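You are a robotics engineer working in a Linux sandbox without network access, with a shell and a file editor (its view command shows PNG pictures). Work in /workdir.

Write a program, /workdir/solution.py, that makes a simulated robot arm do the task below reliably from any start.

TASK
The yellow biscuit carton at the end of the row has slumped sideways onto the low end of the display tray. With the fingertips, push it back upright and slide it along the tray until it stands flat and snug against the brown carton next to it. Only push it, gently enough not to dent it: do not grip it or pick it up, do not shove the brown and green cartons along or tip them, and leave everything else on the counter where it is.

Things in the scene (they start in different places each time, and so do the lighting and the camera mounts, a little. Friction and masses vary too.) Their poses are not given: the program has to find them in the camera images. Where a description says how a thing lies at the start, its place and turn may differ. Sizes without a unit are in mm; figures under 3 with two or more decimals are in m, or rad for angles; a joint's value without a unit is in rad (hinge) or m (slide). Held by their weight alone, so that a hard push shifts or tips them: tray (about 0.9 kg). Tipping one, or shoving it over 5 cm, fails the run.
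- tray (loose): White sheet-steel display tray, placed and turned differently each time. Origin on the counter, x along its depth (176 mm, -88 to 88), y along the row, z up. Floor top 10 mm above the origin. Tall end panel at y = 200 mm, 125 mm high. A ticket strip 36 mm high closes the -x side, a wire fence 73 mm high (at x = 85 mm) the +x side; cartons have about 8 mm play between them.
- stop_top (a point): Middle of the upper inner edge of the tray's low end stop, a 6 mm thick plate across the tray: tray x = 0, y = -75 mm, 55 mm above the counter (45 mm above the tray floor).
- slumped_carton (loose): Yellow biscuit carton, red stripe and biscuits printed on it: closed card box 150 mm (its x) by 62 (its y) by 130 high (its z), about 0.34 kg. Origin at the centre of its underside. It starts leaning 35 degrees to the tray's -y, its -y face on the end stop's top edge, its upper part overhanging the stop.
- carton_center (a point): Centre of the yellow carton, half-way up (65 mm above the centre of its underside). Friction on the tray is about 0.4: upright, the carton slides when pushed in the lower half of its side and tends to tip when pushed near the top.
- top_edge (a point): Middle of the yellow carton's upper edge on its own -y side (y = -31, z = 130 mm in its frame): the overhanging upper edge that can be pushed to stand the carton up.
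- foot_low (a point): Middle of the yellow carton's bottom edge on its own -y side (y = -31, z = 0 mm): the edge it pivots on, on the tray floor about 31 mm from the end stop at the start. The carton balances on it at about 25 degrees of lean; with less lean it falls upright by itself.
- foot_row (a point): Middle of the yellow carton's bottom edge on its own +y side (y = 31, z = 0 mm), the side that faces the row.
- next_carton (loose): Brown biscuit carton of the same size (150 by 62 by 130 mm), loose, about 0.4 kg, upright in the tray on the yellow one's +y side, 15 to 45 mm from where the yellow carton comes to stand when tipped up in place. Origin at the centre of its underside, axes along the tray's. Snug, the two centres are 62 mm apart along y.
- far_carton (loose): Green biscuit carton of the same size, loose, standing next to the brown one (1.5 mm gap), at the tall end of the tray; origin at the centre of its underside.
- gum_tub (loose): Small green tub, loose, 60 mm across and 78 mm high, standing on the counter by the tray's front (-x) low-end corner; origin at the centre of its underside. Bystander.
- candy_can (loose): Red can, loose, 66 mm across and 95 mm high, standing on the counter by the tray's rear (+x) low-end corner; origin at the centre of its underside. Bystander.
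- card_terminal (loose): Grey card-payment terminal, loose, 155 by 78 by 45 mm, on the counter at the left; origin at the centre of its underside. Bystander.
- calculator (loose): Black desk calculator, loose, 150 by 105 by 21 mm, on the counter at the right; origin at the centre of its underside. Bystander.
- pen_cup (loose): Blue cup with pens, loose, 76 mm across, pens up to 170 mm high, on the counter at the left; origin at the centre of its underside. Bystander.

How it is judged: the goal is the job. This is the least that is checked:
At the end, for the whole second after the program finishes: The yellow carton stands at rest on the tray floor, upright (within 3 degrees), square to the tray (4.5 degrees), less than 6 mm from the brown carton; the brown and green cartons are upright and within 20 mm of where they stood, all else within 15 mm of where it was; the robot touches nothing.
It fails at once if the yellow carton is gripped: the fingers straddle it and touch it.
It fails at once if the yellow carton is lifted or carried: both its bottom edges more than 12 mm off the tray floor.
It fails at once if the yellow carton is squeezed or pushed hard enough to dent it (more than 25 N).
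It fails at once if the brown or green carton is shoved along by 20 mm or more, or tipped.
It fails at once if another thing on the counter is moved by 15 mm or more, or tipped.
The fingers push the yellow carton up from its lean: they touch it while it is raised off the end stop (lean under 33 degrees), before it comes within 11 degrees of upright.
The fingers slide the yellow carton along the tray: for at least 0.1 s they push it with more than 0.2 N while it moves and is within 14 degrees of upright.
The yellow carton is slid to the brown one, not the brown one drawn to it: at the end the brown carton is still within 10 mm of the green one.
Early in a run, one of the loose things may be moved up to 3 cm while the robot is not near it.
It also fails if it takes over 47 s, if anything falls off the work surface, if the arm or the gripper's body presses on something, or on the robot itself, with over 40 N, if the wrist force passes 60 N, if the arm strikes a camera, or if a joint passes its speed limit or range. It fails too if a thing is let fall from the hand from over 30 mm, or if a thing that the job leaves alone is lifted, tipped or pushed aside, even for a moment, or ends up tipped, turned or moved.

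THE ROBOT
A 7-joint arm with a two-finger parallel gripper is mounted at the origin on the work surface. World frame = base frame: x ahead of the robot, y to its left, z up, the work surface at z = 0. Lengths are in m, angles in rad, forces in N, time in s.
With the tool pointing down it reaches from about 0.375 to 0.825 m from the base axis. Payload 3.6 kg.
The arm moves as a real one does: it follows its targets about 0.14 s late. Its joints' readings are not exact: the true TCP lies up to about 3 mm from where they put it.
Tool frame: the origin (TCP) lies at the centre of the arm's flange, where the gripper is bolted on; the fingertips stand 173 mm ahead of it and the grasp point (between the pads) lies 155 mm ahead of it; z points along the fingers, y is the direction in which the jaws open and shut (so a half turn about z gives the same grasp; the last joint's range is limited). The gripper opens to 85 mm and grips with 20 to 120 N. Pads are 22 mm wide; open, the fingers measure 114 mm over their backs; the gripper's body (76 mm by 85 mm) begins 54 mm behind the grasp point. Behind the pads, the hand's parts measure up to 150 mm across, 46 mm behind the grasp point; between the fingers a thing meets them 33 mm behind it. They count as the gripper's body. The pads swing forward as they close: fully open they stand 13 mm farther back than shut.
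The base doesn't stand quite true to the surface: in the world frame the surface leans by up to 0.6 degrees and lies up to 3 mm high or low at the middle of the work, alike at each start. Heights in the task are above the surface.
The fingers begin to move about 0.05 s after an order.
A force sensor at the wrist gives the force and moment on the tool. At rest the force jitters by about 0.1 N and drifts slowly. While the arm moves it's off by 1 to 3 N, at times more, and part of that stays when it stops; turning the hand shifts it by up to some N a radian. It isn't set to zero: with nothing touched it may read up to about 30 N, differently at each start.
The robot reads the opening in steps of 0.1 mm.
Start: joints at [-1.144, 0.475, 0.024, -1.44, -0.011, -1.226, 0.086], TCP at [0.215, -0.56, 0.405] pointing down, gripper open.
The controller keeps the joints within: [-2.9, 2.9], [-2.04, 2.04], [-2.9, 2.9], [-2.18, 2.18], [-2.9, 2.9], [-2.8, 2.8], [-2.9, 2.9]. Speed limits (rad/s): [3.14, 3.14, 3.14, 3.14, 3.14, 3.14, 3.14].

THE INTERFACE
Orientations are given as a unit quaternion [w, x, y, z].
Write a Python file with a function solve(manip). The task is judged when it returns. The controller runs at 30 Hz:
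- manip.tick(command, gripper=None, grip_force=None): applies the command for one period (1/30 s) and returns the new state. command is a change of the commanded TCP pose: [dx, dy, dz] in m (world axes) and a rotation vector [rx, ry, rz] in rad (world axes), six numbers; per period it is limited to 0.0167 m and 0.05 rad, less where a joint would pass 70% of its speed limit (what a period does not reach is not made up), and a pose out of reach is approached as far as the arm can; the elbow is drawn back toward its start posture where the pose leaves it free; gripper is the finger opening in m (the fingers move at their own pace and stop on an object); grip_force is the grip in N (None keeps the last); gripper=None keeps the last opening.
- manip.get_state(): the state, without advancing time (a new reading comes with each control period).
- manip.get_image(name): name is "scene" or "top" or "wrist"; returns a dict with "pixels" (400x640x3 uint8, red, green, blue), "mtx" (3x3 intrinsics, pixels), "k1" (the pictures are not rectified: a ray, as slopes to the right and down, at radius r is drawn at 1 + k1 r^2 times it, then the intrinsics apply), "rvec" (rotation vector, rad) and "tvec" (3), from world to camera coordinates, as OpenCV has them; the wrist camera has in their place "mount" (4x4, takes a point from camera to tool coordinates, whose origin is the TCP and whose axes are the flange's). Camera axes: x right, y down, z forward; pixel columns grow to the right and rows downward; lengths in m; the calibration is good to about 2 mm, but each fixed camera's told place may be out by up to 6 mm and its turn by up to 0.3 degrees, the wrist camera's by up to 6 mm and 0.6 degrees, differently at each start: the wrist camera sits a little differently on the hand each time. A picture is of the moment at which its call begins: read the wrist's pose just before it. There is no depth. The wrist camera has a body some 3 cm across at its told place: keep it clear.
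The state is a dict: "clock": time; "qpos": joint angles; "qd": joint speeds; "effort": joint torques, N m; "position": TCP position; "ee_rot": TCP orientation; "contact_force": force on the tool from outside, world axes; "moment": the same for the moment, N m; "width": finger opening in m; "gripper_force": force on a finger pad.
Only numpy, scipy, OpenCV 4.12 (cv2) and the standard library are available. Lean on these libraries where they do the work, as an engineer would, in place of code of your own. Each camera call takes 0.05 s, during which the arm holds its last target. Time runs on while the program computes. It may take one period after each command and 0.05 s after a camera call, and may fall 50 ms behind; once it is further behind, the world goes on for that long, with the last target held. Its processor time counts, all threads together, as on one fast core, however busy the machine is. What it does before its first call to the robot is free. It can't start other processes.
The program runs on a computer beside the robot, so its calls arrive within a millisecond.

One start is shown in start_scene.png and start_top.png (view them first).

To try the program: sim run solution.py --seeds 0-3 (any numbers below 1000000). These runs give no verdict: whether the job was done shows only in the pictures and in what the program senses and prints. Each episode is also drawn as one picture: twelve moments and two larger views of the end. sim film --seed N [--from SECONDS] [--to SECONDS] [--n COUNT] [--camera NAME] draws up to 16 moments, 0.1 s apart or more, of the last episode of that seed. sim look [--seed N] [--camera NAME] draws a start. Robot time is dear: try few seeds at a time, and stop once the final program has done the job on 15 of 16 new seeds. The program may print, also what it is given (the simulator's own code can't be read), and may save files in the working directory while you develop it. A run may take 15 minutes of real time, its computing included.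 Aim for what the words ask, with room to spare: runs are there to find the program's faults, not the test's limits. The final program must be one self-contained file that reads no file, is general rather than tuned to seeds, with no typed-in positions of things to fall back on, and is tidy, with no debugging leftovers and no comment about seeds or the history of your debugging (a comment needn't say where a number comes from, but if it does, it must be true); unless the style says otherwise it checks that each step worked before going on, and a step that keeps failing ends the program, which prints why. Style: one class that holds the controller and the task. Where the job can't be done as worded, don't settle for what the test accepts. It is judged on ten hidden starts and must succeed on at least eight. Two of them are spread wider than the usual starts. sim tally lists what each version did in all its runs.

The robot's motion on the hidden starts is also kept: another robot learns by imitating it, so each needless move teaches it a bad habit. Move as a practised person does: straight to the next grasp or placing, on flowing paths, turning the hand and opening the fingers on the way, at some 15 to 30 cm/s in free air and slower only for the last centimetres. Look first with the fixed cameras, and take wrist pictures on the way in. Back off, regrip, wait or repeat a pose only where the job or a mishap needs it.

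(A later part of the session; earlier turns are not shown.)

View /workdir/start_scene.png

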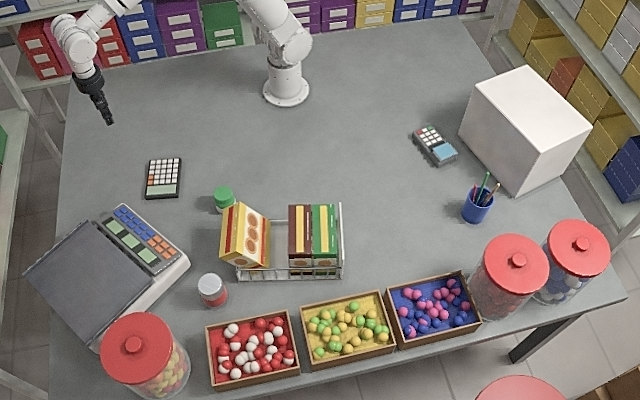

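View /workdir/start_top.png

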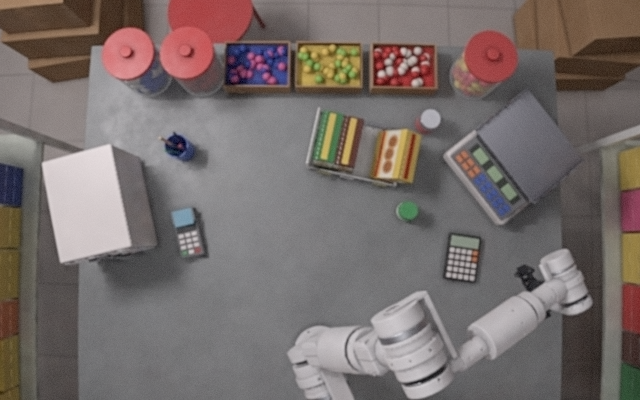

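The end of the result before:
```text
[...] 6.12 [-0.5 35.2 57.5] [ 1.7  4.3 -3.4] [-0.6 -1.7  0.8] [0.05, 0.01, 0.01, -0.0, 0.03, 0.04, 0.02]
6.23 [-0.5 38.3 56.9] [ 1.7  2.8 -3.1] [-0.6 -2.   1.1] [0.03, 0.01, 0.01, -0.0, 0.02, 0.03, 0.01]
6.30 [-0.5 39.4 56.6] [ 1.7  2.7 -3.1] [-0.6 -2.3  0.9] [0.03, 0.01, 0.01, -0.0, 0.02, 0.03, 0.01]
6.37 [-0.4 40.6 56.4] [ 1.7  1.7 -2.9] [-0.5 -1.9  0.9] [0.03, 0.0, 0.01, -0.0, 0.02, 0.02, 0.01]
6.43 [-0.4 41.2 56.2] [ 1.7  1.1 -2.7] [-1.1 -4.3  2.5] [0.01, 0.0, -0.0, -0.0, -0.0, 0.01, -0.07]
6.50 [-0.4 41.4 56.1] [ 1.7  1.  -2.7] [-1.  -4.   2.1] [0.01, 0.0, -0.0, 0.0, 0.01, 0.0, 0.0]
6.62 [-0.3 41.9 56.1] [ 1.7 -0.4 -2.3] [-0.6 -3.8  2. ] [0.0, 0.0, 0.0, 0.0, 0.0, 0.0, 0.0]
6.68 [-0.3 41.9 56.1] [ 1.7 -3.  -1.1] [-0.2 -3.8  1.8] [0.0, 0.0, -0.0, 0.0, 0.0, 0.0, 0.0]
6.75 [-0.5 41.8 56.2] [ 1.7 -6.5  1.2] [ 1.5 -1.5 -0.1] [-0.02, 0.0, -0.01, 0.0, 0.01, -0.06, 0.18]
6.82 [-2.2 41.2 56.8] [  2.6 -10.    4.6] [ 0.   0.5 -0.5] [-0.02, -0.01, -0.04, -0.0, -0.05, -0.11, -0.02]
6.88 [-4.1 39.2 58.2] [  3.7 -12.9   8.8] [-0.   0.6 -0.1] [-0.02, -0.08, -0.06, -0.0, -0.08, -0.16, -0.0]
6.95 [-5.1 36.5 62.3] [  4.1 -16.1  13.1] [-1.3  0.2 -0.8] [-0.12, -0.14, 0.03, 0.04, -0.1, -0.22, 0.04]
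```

```bash
cd /workdir; mk(){ cat solution.py dev/wrap.py > dev/$1.py; cat >> dev/$1.py; }
for v in "a -0.03 0" "b 0.03 0" "c 0 0.03"; do set -- $v; mk shift$1 <<E
_sv=CartonTask.survey
def _s(s):
    first=s.foot is None;_sv(s)
    if first: s.foot=s.foot+s.tray_vector($2,0,$3)
    else: print('resurvey')
CartonTask.survey=_s
E
done
mk swp <<'E'
CartonTask.choose_swing=lambda s:setattr(s,'swing',MAX_SWING)
E
mk swn <<'E'
CartonTask.choose_swing=lambda s:setattr(s,'swing',-MAX_SWING)
E
mk noaim <<'E'
CartonTask.aim=lambda s:False
E
sim run dev/shifta.py --seeds 20; sim run dev/shiftb.py --seeds 22; sim run dev/shiftc.py --seeds 24; sim run dev/swp.py --seeds 21; sim run dev/swn.py --seeds 45; sim run dev/noaim.py --seeds 25
```

```text
seed 20: ran (8.77 s, 0.17 s of it while the program computed)
  peaks (forces smoothed over 0.04 s; joint_speed as a share of its limit): {'wrist_N': 3.53, 'joint_speed': 0.2}
  printed:
    aim True foot [459.7  24.6  -0.7] d [ 1.  35.2 -0.7] yaw 1.0 swing 0 travel 28.8
    5.08 gap 25.2 tip [-0.2 -9.  68.5] trim [ 2.2 -0.4 -2.6] brown [  2.7 118.3 140. ] yawY -0.3 B -0.1
    5.90 gap 6.8 tip [-0.3 21.4 60.4] trim [ 2.4  0.3 -2.1] brown [  2.4 118.4 140. ] yawY 0.2 B -0.0
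    6.32 gap -0.2 tip [-0.1 28.5 59.3] trim [ 2.5 -0.  -2. ] brown [  2.  118.9 140. ] yawY -0.1 B 0.2
    7.27 gap -0.1 tip [  0.2 -29.2 139.9] trim [ 2.7  0.  -1.9] brown [  2.1 118.8 140. ] yawY -0.2 B 0.1
    Done: the yellow carton stands 0.0 mm from the brown one.
    log efba
seed 20 drawn, picture: /workdir/pics/film_21_20.png
1 run
seed 22: ran (9.36 s, 0.12 s of it while the program computed)
  peaks (forces smoothed over 0.04 s; joint_speed as a share of its limit): {'wrist_N': 3.19, 'joint_speed': 0.19}
  printed:
    aim True foot [591.   14.6  -1.9] d [  4.3 -30.9  -1.9] yaw 6.9 swing 0 travel 32.1
    5.58 gap 37.1 tip [-0.1 -6.8 68.6] trim [ 2.1  0.3 -2.9] brown [-10.3 130.4 140. ] yawY 0.1 B -0.1
    6.49 gap 6.8 tip [ 0.1 24.6 60.5] trim [ 2.7 -0.1 -1.4] brown [-10.  130.1 140. ] yawY 0.1 B -0.1
    6.91 gap 0.5 tip [ 0.3 31.3 59.6] trim [ 2.5 -0.1 -1.9] brown [-10.4 130.3 140. ] yawY -0.0 B -0.0
    7.86 gap 0.5 tip [ -0.2 -26.  139.2] trim [ 2.5  0.  -2.1] brown [-10.7 130.3 140. ] yawY -0.1 B -0.0
    Done: the yellow carton stands 0.5 mm from the brown one.
    log e742
seed 22 drawn, picture: /workdir/pics/film_22_22.png
1 run
seed 24: ran (9.4 s, 0.15 s of it while the program computed)
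  peaks (forces smoothed over 0.04 s; joint_speed as a share of its limit): {'wrist_N': 4.69, 'joint_speed': 0.2}
  printed:
    aim True foot [459.5   8.8  -1.7] d [-26.3  -5.8  -1.7] yaw 0.3 swing 0 travel 39.4
    5.20 gap 37.2 tip [-0.2 -7.1 68.5] trim [ 2.1 -0.6 -2.7] brown [ -1.8 133.9 140. ] yawY 0.0 B -0.1
    6.32 gap 9.7 tip [-0.  31.8 58.8] trim [ 2.6  0.1 -1.7] brown [ -1.8 133.9 140. ] yawY -0.0 B -0.1
    6.53 gap 5.1 tip [ 0.2 36.7 58.2] trim [ 2.6  0.  -1.8] brown [ -2.  134.1 140. ] yawY 0.2 B 0.1
    6.95 gap -0.1 tip [ 0.3 41.9 57.3] trim [ 2.4 -0.1 -2.2] brown [ -2.4 134.  140. ] yawY 0.2 B 0.2
    7.90 gap -0.1 tip [ -0.2 -15.4 136.4] trim [ 2.5  0.1 -2.2] brown [ -2.2 134.  140. ] yawY 0.3 B 0.2
    Done: the yellow carton stands 0.0 mm from the brown one.
    log 1195
seed 24 drawn, picture: /workdir/pics/film_23_24.png
1 run
seed 21: ran (9.23 s, 0.13 s of it while the program computed)
  peaks (forces smoothed over 0.04 s; joint_speed as a share of its limit): {'wrist_N': 3.78, 'joint_speed': 0.17}
  printed:
    aim True foot [483.   80.1  -0.6] d [-0.5 -5.9 -0.6] yaw -18.9 swing 28 travel 36.3
    5.42 gap 37.8 tip [-6.2 -7.4 68.9] trim [ 1.8  0.5 -2.3] brown [ -3.5 131.4 140. ] yawY 0.1 B 0.2
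    6.43 gap 5.7 tip [-6.5 29.  59.5] trim [ 2.4  1.5 -2.2] brown [ -3.5 131.5 140. ] yawY -0.6 B 0.2
    6.78 gap 0.6 tip [-6.2 34.6 58.2] trim [ 2.3  1.2 -2.3] brown [ -2.9 131.7 140. ] yawY -0.2 B 0.0
    7.73 gap 0.4 tip [ -6.  -22.5 137.6] trim [ 2.2  1.3 -2. ] brown [ -3.4 132.3 140. ] yawY -0.2 B -0.2
    Done: the yellow carton stands 0.4 mm from the brown one.
    log 2b38
seed 21 drawn, picture: /workdir/pics/film_24_21.png
1 run
seed 45: ran (8.46 s, 0.16 s of it while the program computed)
  peaks (forces smoothed over 0.04 s; joint_speed as a share of its limit): {'wrist_N': 3.08, 'joint_speed': 0.28}
  printed:
    aim True foot [ 492.2 -150.    -2.6] d [ 3.   6.3 -2.6] yaw 14.3 swing -28 travel 36.0
    4.81 gap 42.5 tip [ 5.  -9.4 68.8] trim [ 2.  -0.8 -2.9] brown [-12.7 128.5 140. ] yawY 0.0 B 0.4
    5.83 gap 2.3 tip [ 6.8 27.9 60. ] trim [ 2.5 -0.8 -1.9] brown [-12.6 128.5 140. ] yawY 0.9 B 0.3
    6.01 gap 0.5 tip [ 6.8 31.  59.3] trim [ 2.4 -0.7 -2. ] brown [-12.1 129.5 140. ] yawY 0.3 B 0.5
    6.96 gap 0.6 tip [  5.6 -26.2 138.3] trim [ 2.4 -0.9 -2. ] brown [-12.3 129.8 140. ] yawY 0.5 B 0.6
    Done: the yellow carton stands 0.6 mm from the brown one.
    log 641d
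seed 45 drawn, picture: /workdir/pics/film_25_45.png
1 run
seed 25: ran (8.75 s, 0.22 s of it while the program computed)
  peaks (forces smoothed over 0.04 s; joint_speed as a share of its limit): {'wrist_N': 3.42, 'joint_speed': 0.23}
  printed:
    5.08 gap 17.4 tip [-0.2 -7.4 68.5] trim [ 2.2  0.  -2.8] brown [  4.8 113.8 140. ] yawY -0.2 B -0.2
    5.70 gap 11.2 tip [-0.6 11.9 60.8] trim [ 2.4  1.  -2.1] brown [  4.6 113.8 140. ] yawY -1.1 B -0.2
    5.92 gap 3.8 tip [-0.4 19.2 60.4] trim [ 2.6  1.  -1.7] brown [  5.1 113.7 140. ] yawY -1.0 B -0.4
    6.30 gap -0.4 tip [ 0.3 23.4 61. ] trim [ 2.6  0.5 -1.7] brown [  4.6 113.9 140. ] yawY -0.4 B -0.5
    7.25 gap -0.3 tip [ -0.  -34.  141.2] trim [ 2.6  0.4 -2. ] brown [  4.6 113.9 140. ] yawY -0.4 B -0.4
    Done: the yellow carton stands 0.0 mm from the brown one.
    log fcc7
seed 25 drawn, picture: /workdir/pics/film_26_25.png
1 run
```

View /workdir/pics/film_24_21.png

```bash
cd /workdir; sim film --seed 21 --from 3.2 --to 6.8 --n 16 --camera wrist; sim film --seed 20 --from 3.6 --to 5.1 --n 16 --camera scene; cat solution.py
```

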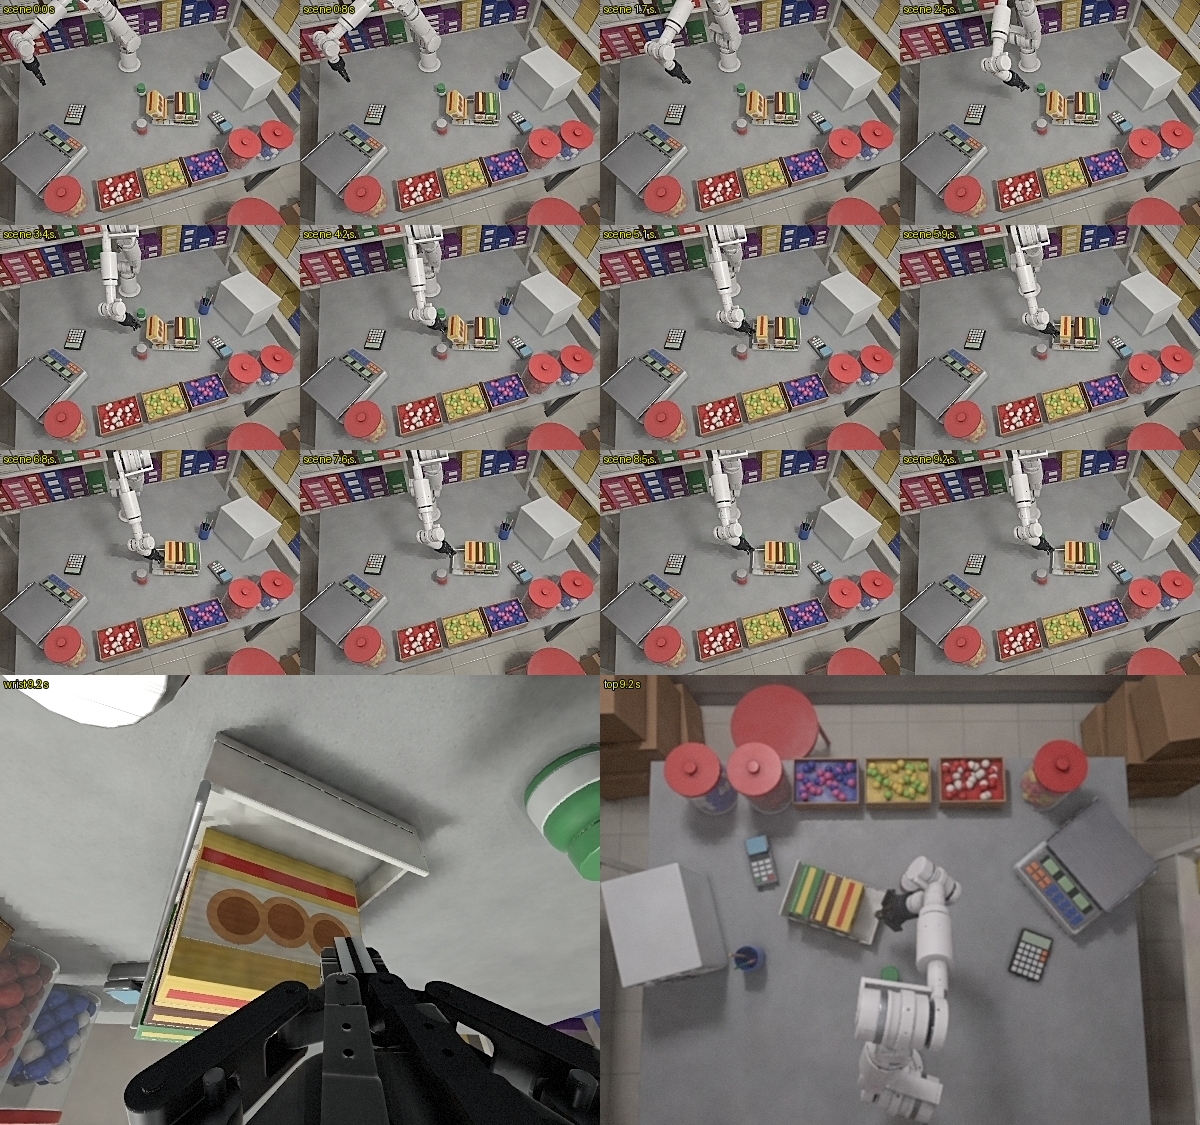

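```text
picture: /workdir/pics/part_0_21.png
picture: /workdir/pics/part_1_20.png
"""Stand the slumped yellow carton up and slide it snug against the brown one.

The fixed cameras find the row of cartons, and a wrist picture on the way in
corrects the aim. In one stroke the closed fingertips go under the overhang,
tip the carton past its balance, drop to its lower half and slide it until the
printed stripes on the carton tops show that the gap is closed.

Places are (along, height): along the row from the edge that the yellow carton
pivots on, and above the counter. Units are m, rad, s and N.
"""
import cv2
import numpy as np
from scipy.interpolate import CubicHermiteSpline
from scipy.spatial.transform import Rotation

# Cartons
DEPTH, WIDTH, HEIGHT = 0.150, 0.062, 0.130
FLOOR = 0.010
TOP = FLOOR + HEIGHT
LEAN = np.radians(35)
LEANING_TOP = Rotation.from_euler("x", LEAN).apply([0, WIDTH / 2, HEIGHT]) + [0, 0, FLOOR]
USUAL_GAP = 0.030
STRIPE_LENGTH, STRIPE_WIDTH = 0.140, 0.019
# Colours are Lab (a, b); a stripe's contrast is its colour less its carton's.
BROWN, GREEN, YELLOW = (18, 10), (-32, 22), (0, 45)
RED_ON_YELLOW, YELLOW_ON_BROWN = (30, -8), (-10, 26)

# Arm and hand
PERIOD, LAG = 1 / 30, 0.135
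SHOULDER = np.array([0, 0, 0.248])
REACH = (0.415, 0.830)  # comfortable distances from the shoulder to the wrist
WRIST = np.array([0, 0, -0.143])  # this and the next two are in the tool frame
PUSH_EDGE = np.array([-0.011, 0, 0.173])  # the fingertips' edge that pushes
SEEN_EDGE = np.array([0.011, 0, 0.173])  # their edge that faces the wrist camera
PAD_THICKNESS = 0.0065
HAND_DOWN = Rotation.from_matrix([[0, -1, 0], [-1, 0, 0], [0, 0, -1]])  # camera trailing
MAX_SWING = np.radians(28)
FORCE_LIMIT = 10.0

# The stroke
TILT = np.radians(37)  # of the fingers from the vertical, so that only their tips touch
LOOKOUT = (-0.135, 0.220)  # from here the wrist camera sees the leaning carton's top
UNDER_OVERHANG = (-0.084, 0.100)
PAST_BALANCE = (-0.033, 0.097)
SLIDE_HEIGHT = 0.065
SLIDE_SLOPE = 0.2  # the fingertips sink as they slide: rising, they would tip the carton
TRAVEL_SPEED, PUSH_SPEED, CLOSING_SPEED = 0.23, 0.04, 0.02
LAST_GAP, CLOSED_GAP, SNUG_GAP = 0.008, 0.001, 0.0025
MAX_SHOVE = 0.005
ATTEMPTS = 3


class Mishap(Exception):
    """A step went wrong; the hand backs off and may try again."""


class Failure(Exception):
    """The job cannot be finished."""


class CartonTask:
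    def __init__(self, manip):
        self.manip = manip
        self.state = manip.get_state()
        self.start_rot = self.tool_rot()

        # A pose is the pushing edge's position and the hand's turn from start_rot.
        self.pose = np.r_[self.fingertip(), np.zeros(3)]
        self.velocity = np.zeros(6)
        self.trim = np.zeros(3)
        self.trail = [np.r_[self.state["clock"], self.pose[:3]]]

        self.foot = None  # on the counter, below the middle of the pivot edge
        self.yaw = None  # of the tray
        self.swing = 0.0  # of the hand about the vertical, from the line of the row
        self.travel = None  # where along the row the yellow carton's near face must end
        self.brown_seen = {}  # by camera: where the brown carton stood before the slide

    # ---- Geometry

    def tool_rot(self):
        return Rotation.from_quat(self.state["ee_rot"], scalar_first=True)

    def fingertip(self):
        return self.state["position"] + self.tool_rot().apply(PUSH_EDGE)

    def tray_vector(self, along, height, across=0.0):
        return Rotation.from_euler("z", self.yaw).apply([across, along, height])

    def along(self, vector):
        return vector @ self.tray_vector(1, 0)

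    @staticmethod
    def on_slide(along, speed=0.0):
        """Place and velocity on the line that the fingertips follow to slide the carton."""
        return (along, SLIDE_HEIGHT - SLIDE_SLOPE * along), (speed, -SLIDE_SLOPE * speed)

    def hand_at(self, place, swing):
        """Fingertip position, hand rotation, and how far the wrist is outside REACH."""
        hand = Rotation.from_euler("ZX", [self.yaw + swing, TILT]) * HAND_DOWN
        # A swung hand leads with one corner: that corner goes on the carton's middle.
        across = -PAD_THICKNESS * np.clip(swing / np.radians(6), -1, 1)
        point = self.foot + self.tray_vector(*place, across)
        reach = np.linalg.norm(point + hand.apply(WRIST - PUSH_EDGE) - SHOULDER)
        return point, hand, reach - np.clip(reach, *REACH)

    def choose_swing(self):
        """Swing the hand aside no more than the arm needs to reach the whole stroke."""
        stroke = [UNDER_OVERHANG, PAST_BALANCE, (0, SLIDE_HEIGHT), self.on_slide(self.travel)[0]]
        swings = sorted(np.linspace(-MAX_SWING, MAX_SWING, 15), key=abs)
        self.swing = min(swings, key=lambda s: max(abs(self.hand_at(place, s)[2]) for place in stroke))

    # ---- Controller

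    def flange(self):
        rot = Rotation.from_rotvec(self.pose[3:]) * self.start_rot
        return self.pose[:3] + self.trim - rot.apply(PUSH_EDGE), rot

    def move(self, *waypoints):
        """Flow on from the present motion through (duration, place, velocity) waypoints."""
        times, poses, velocities = [0], [self.pose], [self.velocity]
        for duration, place, velocity in waypoints:
            point, hand, overreach = self.hand_at(place, self.swing)
            if place[1] > TOP:  # in free air the place may give way to the arm's reach
                point[:2] *= 1 - overreach / np.linalg.norm(point[:2])
            times.append(times[-1] + duration)
            poses.append(np.r_[point, (hand * self.start_rot.inv()).as_rotvec()])
            velocities.append(np.r_[self.tray_vector(*velocity), np.zeros(3)])
        path = CubicHermiteSpline(times, poses, velocities)

        forces = [self.state["contact_force"]]
        for time in np.linspace(0, times[-1], round(times[-1] / PERIOD) + 1)[1:]:
            self.step(path(time), path(time, 1))
            forces.append(self.state["contact_force"])
            if np.linalg.norm(np.median(forces[-3:], axis=0) - forces[0]) > FORCE_LIMIT:
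                raise Mishap("the hand met more resistance than a carton gives")

    def step(self, pose, velocity):
        """Command one period; when slow, trim away the arm's standing error."""
        old_position, old_rot = self.flange()
        trail = np.array(self.trail[-12:])
        due = [np.interp(self.state["clock"] - LAG, trail[:, 0], axis) for axis in trail[:, 1:].T]
        gain = 0.06 / (1 + (np.linalg.norm(velocity[:3]) / 0.08) ** 4)
        self.trim = self.trim + gain * (due - self.fingertip())
        self.pose, self.velocity = pose, velocity
        position, rot = self.flange()
        command = np.r_[position - old_position, (rot * old_rot.inv()).as_rotvec()]
        self.trail.append(np.r_[self.manip.get_state()["clock"], self.trail[-1][1:]])
        self.state = self.manip.tick(command, gripper=0.0, grip_force=20)
        self.trail.append(np.r_[self.state["clock"], pose[:3]])

    # ---- Vision

    def look(self, camera):
        """A picture with its camera's world axes and position; self.state is of that moment."""
        self.state = self.manip.get_state()
        view = dict(self.manip.get_image(camera))
        if camera == "wrist":
            mount = np.asarray(view["mount"])
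            view["axes"] = self.tool_rot().as_matrix() @ mount[:3, :3]
            view["eye"] = self.state["position"] + self.tool_rot().apply(mount[:3, 3])
        else:
            view["axes"] = Rotation.from_rotvec(view["rvec"]).as_matrix().T
            view["eye"] = -view["axes"] @ view["tvec"]
        return view

    @staticmethod
    def grid(columns, rows, step):
        """Metric coordinates of an image's pixels, from its middle."""
        return np.stack(np.meshgrid(np.arange(columns) - (columns - 1) / 2,
                                    np.arange(rows) - (rows - 1) / 2), axis=-1) * step

    @staticmethod
    def sample(view, points):
        """The Lab colours that a view shows at a grid of world points."""
        rays = (points - view["eye"]) @ view["axes"]
        slopes = rays[..., :2] / np.maximum(rays[..., 2:], 1e-3)
        slopes *= 1 + view["k1"] * (slopes ** 2).sum(-1, keepdims=True)
        mtx = np.asarray(view["mtx"])
        pixels = (slopes * mtx.diagonal()[:2] + mtx[:2, 2]).astype(np.float32)
        patch = cv2.remap(view["pixels"], pixels, None, cv2.INTER_LINEAR)
        return cv2.cvtColor(patch, cv2.COLOR_RGB2Lab).astype(np.float32) - 128

    @staticmethod
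    def match(image, template):
        """Best score of an odd-sized template, and the (row, column) of its middle there."""
        scores = cv2.matchTemplate(np.ascontiguousarray(image), template.astype(np.float32), cv2.TM_CCOEFF_NORMED)
        _, score, _, (column, row) = cv2.minMaxLoc(scores)
        return score, (row + template.shape[0] // 2, column + template.shape[1] // 2)

    def find_row(self, view):
        """Rough centre of the brown carton's top and the tray's yaw, or None."""
        step = 0.005
        points = [0.6, 0, TOP] + self.grid(150, 220, step) @ np.eye(3)[:2]
        chroma = self.sample(view, points)[..., 1:]
        found = []
        for yaw in np.radians(np.arange(-60, 61, 5)):
            axes = Rotation.from_euler("z", yaw).as_matrix()
            x, y = np.moveaxis(self.grid(45, 45, step) @ axes[:2, :2], -1, 0)
            template = np.zeros((45, 45, 2))
            for middle, colour in ((-WIDTH / 2, BROWN), (WIDTH / 2, GREEN)):
                template[(abs(x) < DEPTH / 2) & (abs(y - middle) < WIDTH / 2)] = colour
                template[(abs(x) < STRIPE_LENGTH / 2) & (abs(y - middle) < STRIPE_WIDTH / 2)] = YELLOW
            score, at = self.match(chroma, template)
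            found.append((score, points[at] - axes[:, 1] * WIDTH / 2, yaw))
        score, brown, yaw = max(found, key=lambda entry: entry[0])
        return (brown, yaw) if score > 0.55 else None

    def find_stripe(self, view, guess, lean, contrast):
        """The stripe on a carton's top near guess and at its height, as (centre, yaw), or None."""
        step = 0.001
        axes = Rotation.from_euler("ZX", [self.yaw, lean]).as_matrix()[:, :2]
        grid = self.grid(241, 141, step)
        chroma = cv2.GaussianBlur(self.sample(view, guess + grid @ axes.T), (0, 0), 1)[..., 1:]
        template = (abs(self.grid(149, 51, step)) < (STRIPE_LENGTH / 2, STRIPE_WIDTH / 2)).all(-1)
        score, (row, column) = self.match(chroma, template[..., None] * contrast)
        if score < 0.55:
            return None

        # Outline it half-way between its colour and the carton's; the hull bridges a fingertip in front.
        patch = chroma[..., np.argmax(contrast)]
        section = np.median(patch[row - 25:row + 26, column - 50:column + 51], axis=1)
        level = (np.median(section[20:31]) + np.median(np.r_[section[:8], section[-8:]])) / 2
        _, labels = cv2.connectedComponents((patch > level).astype(np.uint8))
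        pieces = np.setdiff1d(labels[row, column - 60:column + 61], 0)
        if not len(pieces):
            return None
        hull = cv2.convexHull(cv2.findNonZero(np.isin(labels, pieces).astype(np.uint8)))
        m = cv2.moments(cv2.fillConvexPoly(np.zeros(patch.shape, np.uint8), hull, 1))
        spread = np.array([[m["mu20"], m["mu11"]], [m["mu11"], m["mu02"]]]) / m["m00"]
        width, length = step * np.sqrt(12 * np.linalg.eigvalsh(spread))
        if not (0.8 < length / STRIPE_LENGTH < 1.2 and 0.7 < width / STRIPE_WIDTH < 1.5):
            return None

        middle = grid[0, 0] + step * np.array([m["m10"], m["m01"]]) / m["m00"]
        ray = guess + axes @ middle - view["eye"]
        scale = (guess[2] - view["eye"][2]) / ray[2]
        if "mount" in view:  # close up, its length tells its distance as well as its height does
            scale = (scale + STRIPE_LENGTH / length) / 2
        turn = np.arctan2(2 * m["mu11"], m["mu20"] - m["mu02"]) / 2
        return view["eye"] + scale * ray, self.yaw + turn

    def correct_mount(self, view):
        """Shift the wrist camera's told place so that it sees the fingertips where they are."""
        step = 0.0004
        edge = self.state["position"] + self.tool_rot().apply(SEEN_EDGE)
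        points = edge + self.grid(101, 201, step) @ self.tool_rot().as_matrix()[:, 1:].T
        across, ahead = np.moveaxis(self.grid(55, 61, step), -1, 0)
        setback = 0.008  # from the edge to the template's middle
        template = np.ones(across.shape)
        template[ahead < setback - 0.010] = 0  # black fingers
        template[(ahead < setback) & (abs(across) < PAD_THICKNESS)] = 0.6  # grey pads
        template[(ahead < setback) & (abs(across) < 0.0015)] = 0  # the seam between them
        score, at = self.match(self.sample(view, points)[..., 0], template)
        if score < 0.6:
            return False
        ray = points[at] + self.tool_rot().apply([0, 0, setback]) - view["eye"]
        view["eye"] = edge - ray * np.linalg.norm(edge - view["eye"]) / np.linalg.norm(ray)
        return True

    def survey(self):
        """Locate the slumped carton and the brown one with the fixed cameras."""
        for _ in range(ATTEMPTS):
            views = [self.look("top"), self.look("scene")]
            row = self.find_row(views[0]) or self.find_row(views[1])
            if row is None:
                continue
            brown_guess, self.yaw = row
            foot_guess = brown_guess - self.tray_vector(1.5 * WIDTH + USUAL_GAP, TOP)
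            leaning_top = foot_guess + self.tray_vector(*LEANING_TOP[1:])
            pairs = [(self.find_stripe(view, leaning_top, LEAN, RED_ON_YELLOW),
                      self.find_stripe(view, brown_guess, 0, YELLOW_ON_BROWN)) for view in views]
            pairs = [np.r_[yellow[0], brown[0], brown[1]] for yellow, brown in pairs if yellow and brown]
            if pairs:
                yellow, brown, (self.yaw,) = np.split(np.mean(pairs, axis=0), [3, 6])
                self.foot = yellow - self.tray_vector(*LEANING_TOP[1:])
                self.travel = self.along(brown - self.foot) - 1.5 * WIDTH
                self.choose_swing()
                return
        raise Failure("the cameras do not show a slumped yellow carton beside a brown one")

    def aim(self):
        """Correct the carton's place with a wrist picture; say whether that worked."""
        view = self.look("wrist")
        if not self.correct_mount(view):
            return False
        top = self.foot + self.tray_vector(*LEANING_TOP[1:])
        for _ in range(2):  # the second pass is at the right scale
            stripe = self.find_stripe(view, np.r_[top[:2], LEANING_TOP[2]], LEAN, RED_ON_YELLOW)
            if stripe is None:
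                return False
            top, yaw = stripe
        if abs(top[2] - LEANING_TOP[2]) > 0.008:
            return False
        if abs(yaw - self.yaw) > np.radians(2.5):  # the tray was turned since the survey
            self.yaw = yaw
        self.foot = top - self.tray_vector(*LEANING_TOP[1:])
        self.choose_swing()
        return True

    def measure_gap(self):
        """The gap between the standing yellow carton and the brown one; None if it is not standing."""
        brown_guess = self.foot + self.tray_vector(self.travel + 1.5 * WIDTH, TOP)
        yellow_guess = self.foot + self.tray_vector((self.travel + WIDTH) / 2, TOP)
        for camera in ("scene", "top"):
            view = self.look(camera)
            brown = self.find_stripe(view, brown_guess, 0, YELLOW_ON_BROWN)
            yellow = self.find_stripe(view, yellow_guess, 0, RED_ON_YELLOW)
            if brown and yellow:
                if self.along(brown[0] - self.brown_seen.setdefault(camera, brown[0])) > MAX_SHOVE:
                    raise Failure("the brown carton is being pushed along")
                return self.along(brown[0] - yellow[0]) - WIDTH
        return None

    # ---- Task

    def stand_up(self):
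        """Come down behind the overhang, get under it and push the carton past its balance."""
        distance = np.linalg.norm(self.hand_at(LOOKOUT, self.swing)[0] - self.pose[:3])
        self.move((max(distance / TRAVEL_SPEED, 1.4), LOOKOUT, (0.07, -0.12)))
        if not self.aim():
            self.survey()
        self.move((0.9, UNDER_OVERHANG, (0.065, -0.01)),
                  (1.0, PAST_BALANCE, (PUSH_SPEED, -0.01)),
                  (0.8, *self.on_slide(-0.002, PUSH_SPEED)))
        gap = self.measure_gap()
        if gap is None:
            raise Mishap("the yellow carton did not come upright")
        self.travel = min(self.travel, gap + LAST_GAP / 2)

    def come_back(self, gap):
        """Return to the lower half of the standing carton's near face."""
        face = self.travel - gap
        self.move((0.8, (face - 0.015, SLIDE_HEIGHT + 0.020), (0.04, -0.07)),
                  (0.6, *self.on_slide(face, CLOSING_SPEED)))

    def push_to(self, along, end_speed):
        distance = along - self.along(self.pose[:3] - self.foot)
        speed = max(self.along(self.velocity[:3]), CLOSING_SPEED)
        if distance > 0:
            self.move((max(2 * distance / (speed + end_speed), 0.1), *self.on_slide(along, end_speed)))

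    def slide(self):
        """Push most of the way, then by no more than the gap that the cameras show."""
        self.push_to(self.travel - LAST_GAP / 2, 1.5 * CLOSING_SPEED)
        for _ in range(8):
            gap = self.measure_gap()
            if gap is None:
                raise Mishap("the yellow carton is not upright while it is slid")
            if gap < CLOSED_GAP:
                return
            self.travel = self.along(self.fingertip() - self.foot) + gap
            if gap > LAST_GAP:  # the fingers may not have reached the carton yet
                self.push_to(self.travel - 0.002, CLOSING_SPEED)
            else:
                self.push_to(self.travel, 0)
                self.move((LAG, *self.on_slide(self.travel)))
        raise Mishap("the gap to the brown carton does not close")

    def withdraw(self):
        """If the fingers are down at the carton, leave it backwards and rise clear of the end stop."""
        self.velocity = np.zeros(6)
        if self.pose[2] < TOP:
            along, height = self.along(self.pose[:3] - self.foot), self.pose[2] - self.foot[2]
            self.move((0.3, (along - 0.014, height + 0.010), (-0.07, 0.08)),
                      (0.6, (along - 0.060, height + 0.090), (0, 0)))

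    def run(self):
        gap, trouble = None, None
        for _ in range(ATTEMPTS):
            try:
                if gap is None:
                    self.survey()
                    self.stand_up()
                else:
                    self.come_back(gap)
                self.slide()
                trouble = "the yellow carton is not snug when let go"
            except Mishap as mishap:
                trouble = str(mishap)
            finally:
                self.withdraw()
            gap = self.measure_gap()
            if gap is not None and gap < SNUG_GAP:
                return gap
            print(f"Attempt failed: {trouble}.")
        raise Failure(trouble)


def solve(manip):
    try:
        gap = CartonTask(manip).run()
    except (Failure, Mishap) as why:
        print(f"Stopped: {why}.")
    else:
        print(f"Done: the yellow carton stands {1000 * max(gap, 0):.1f} mm from the brown one.")
```

View /workdir/pics/part_0_21.png

View /workdir/pics/part_1_20.png

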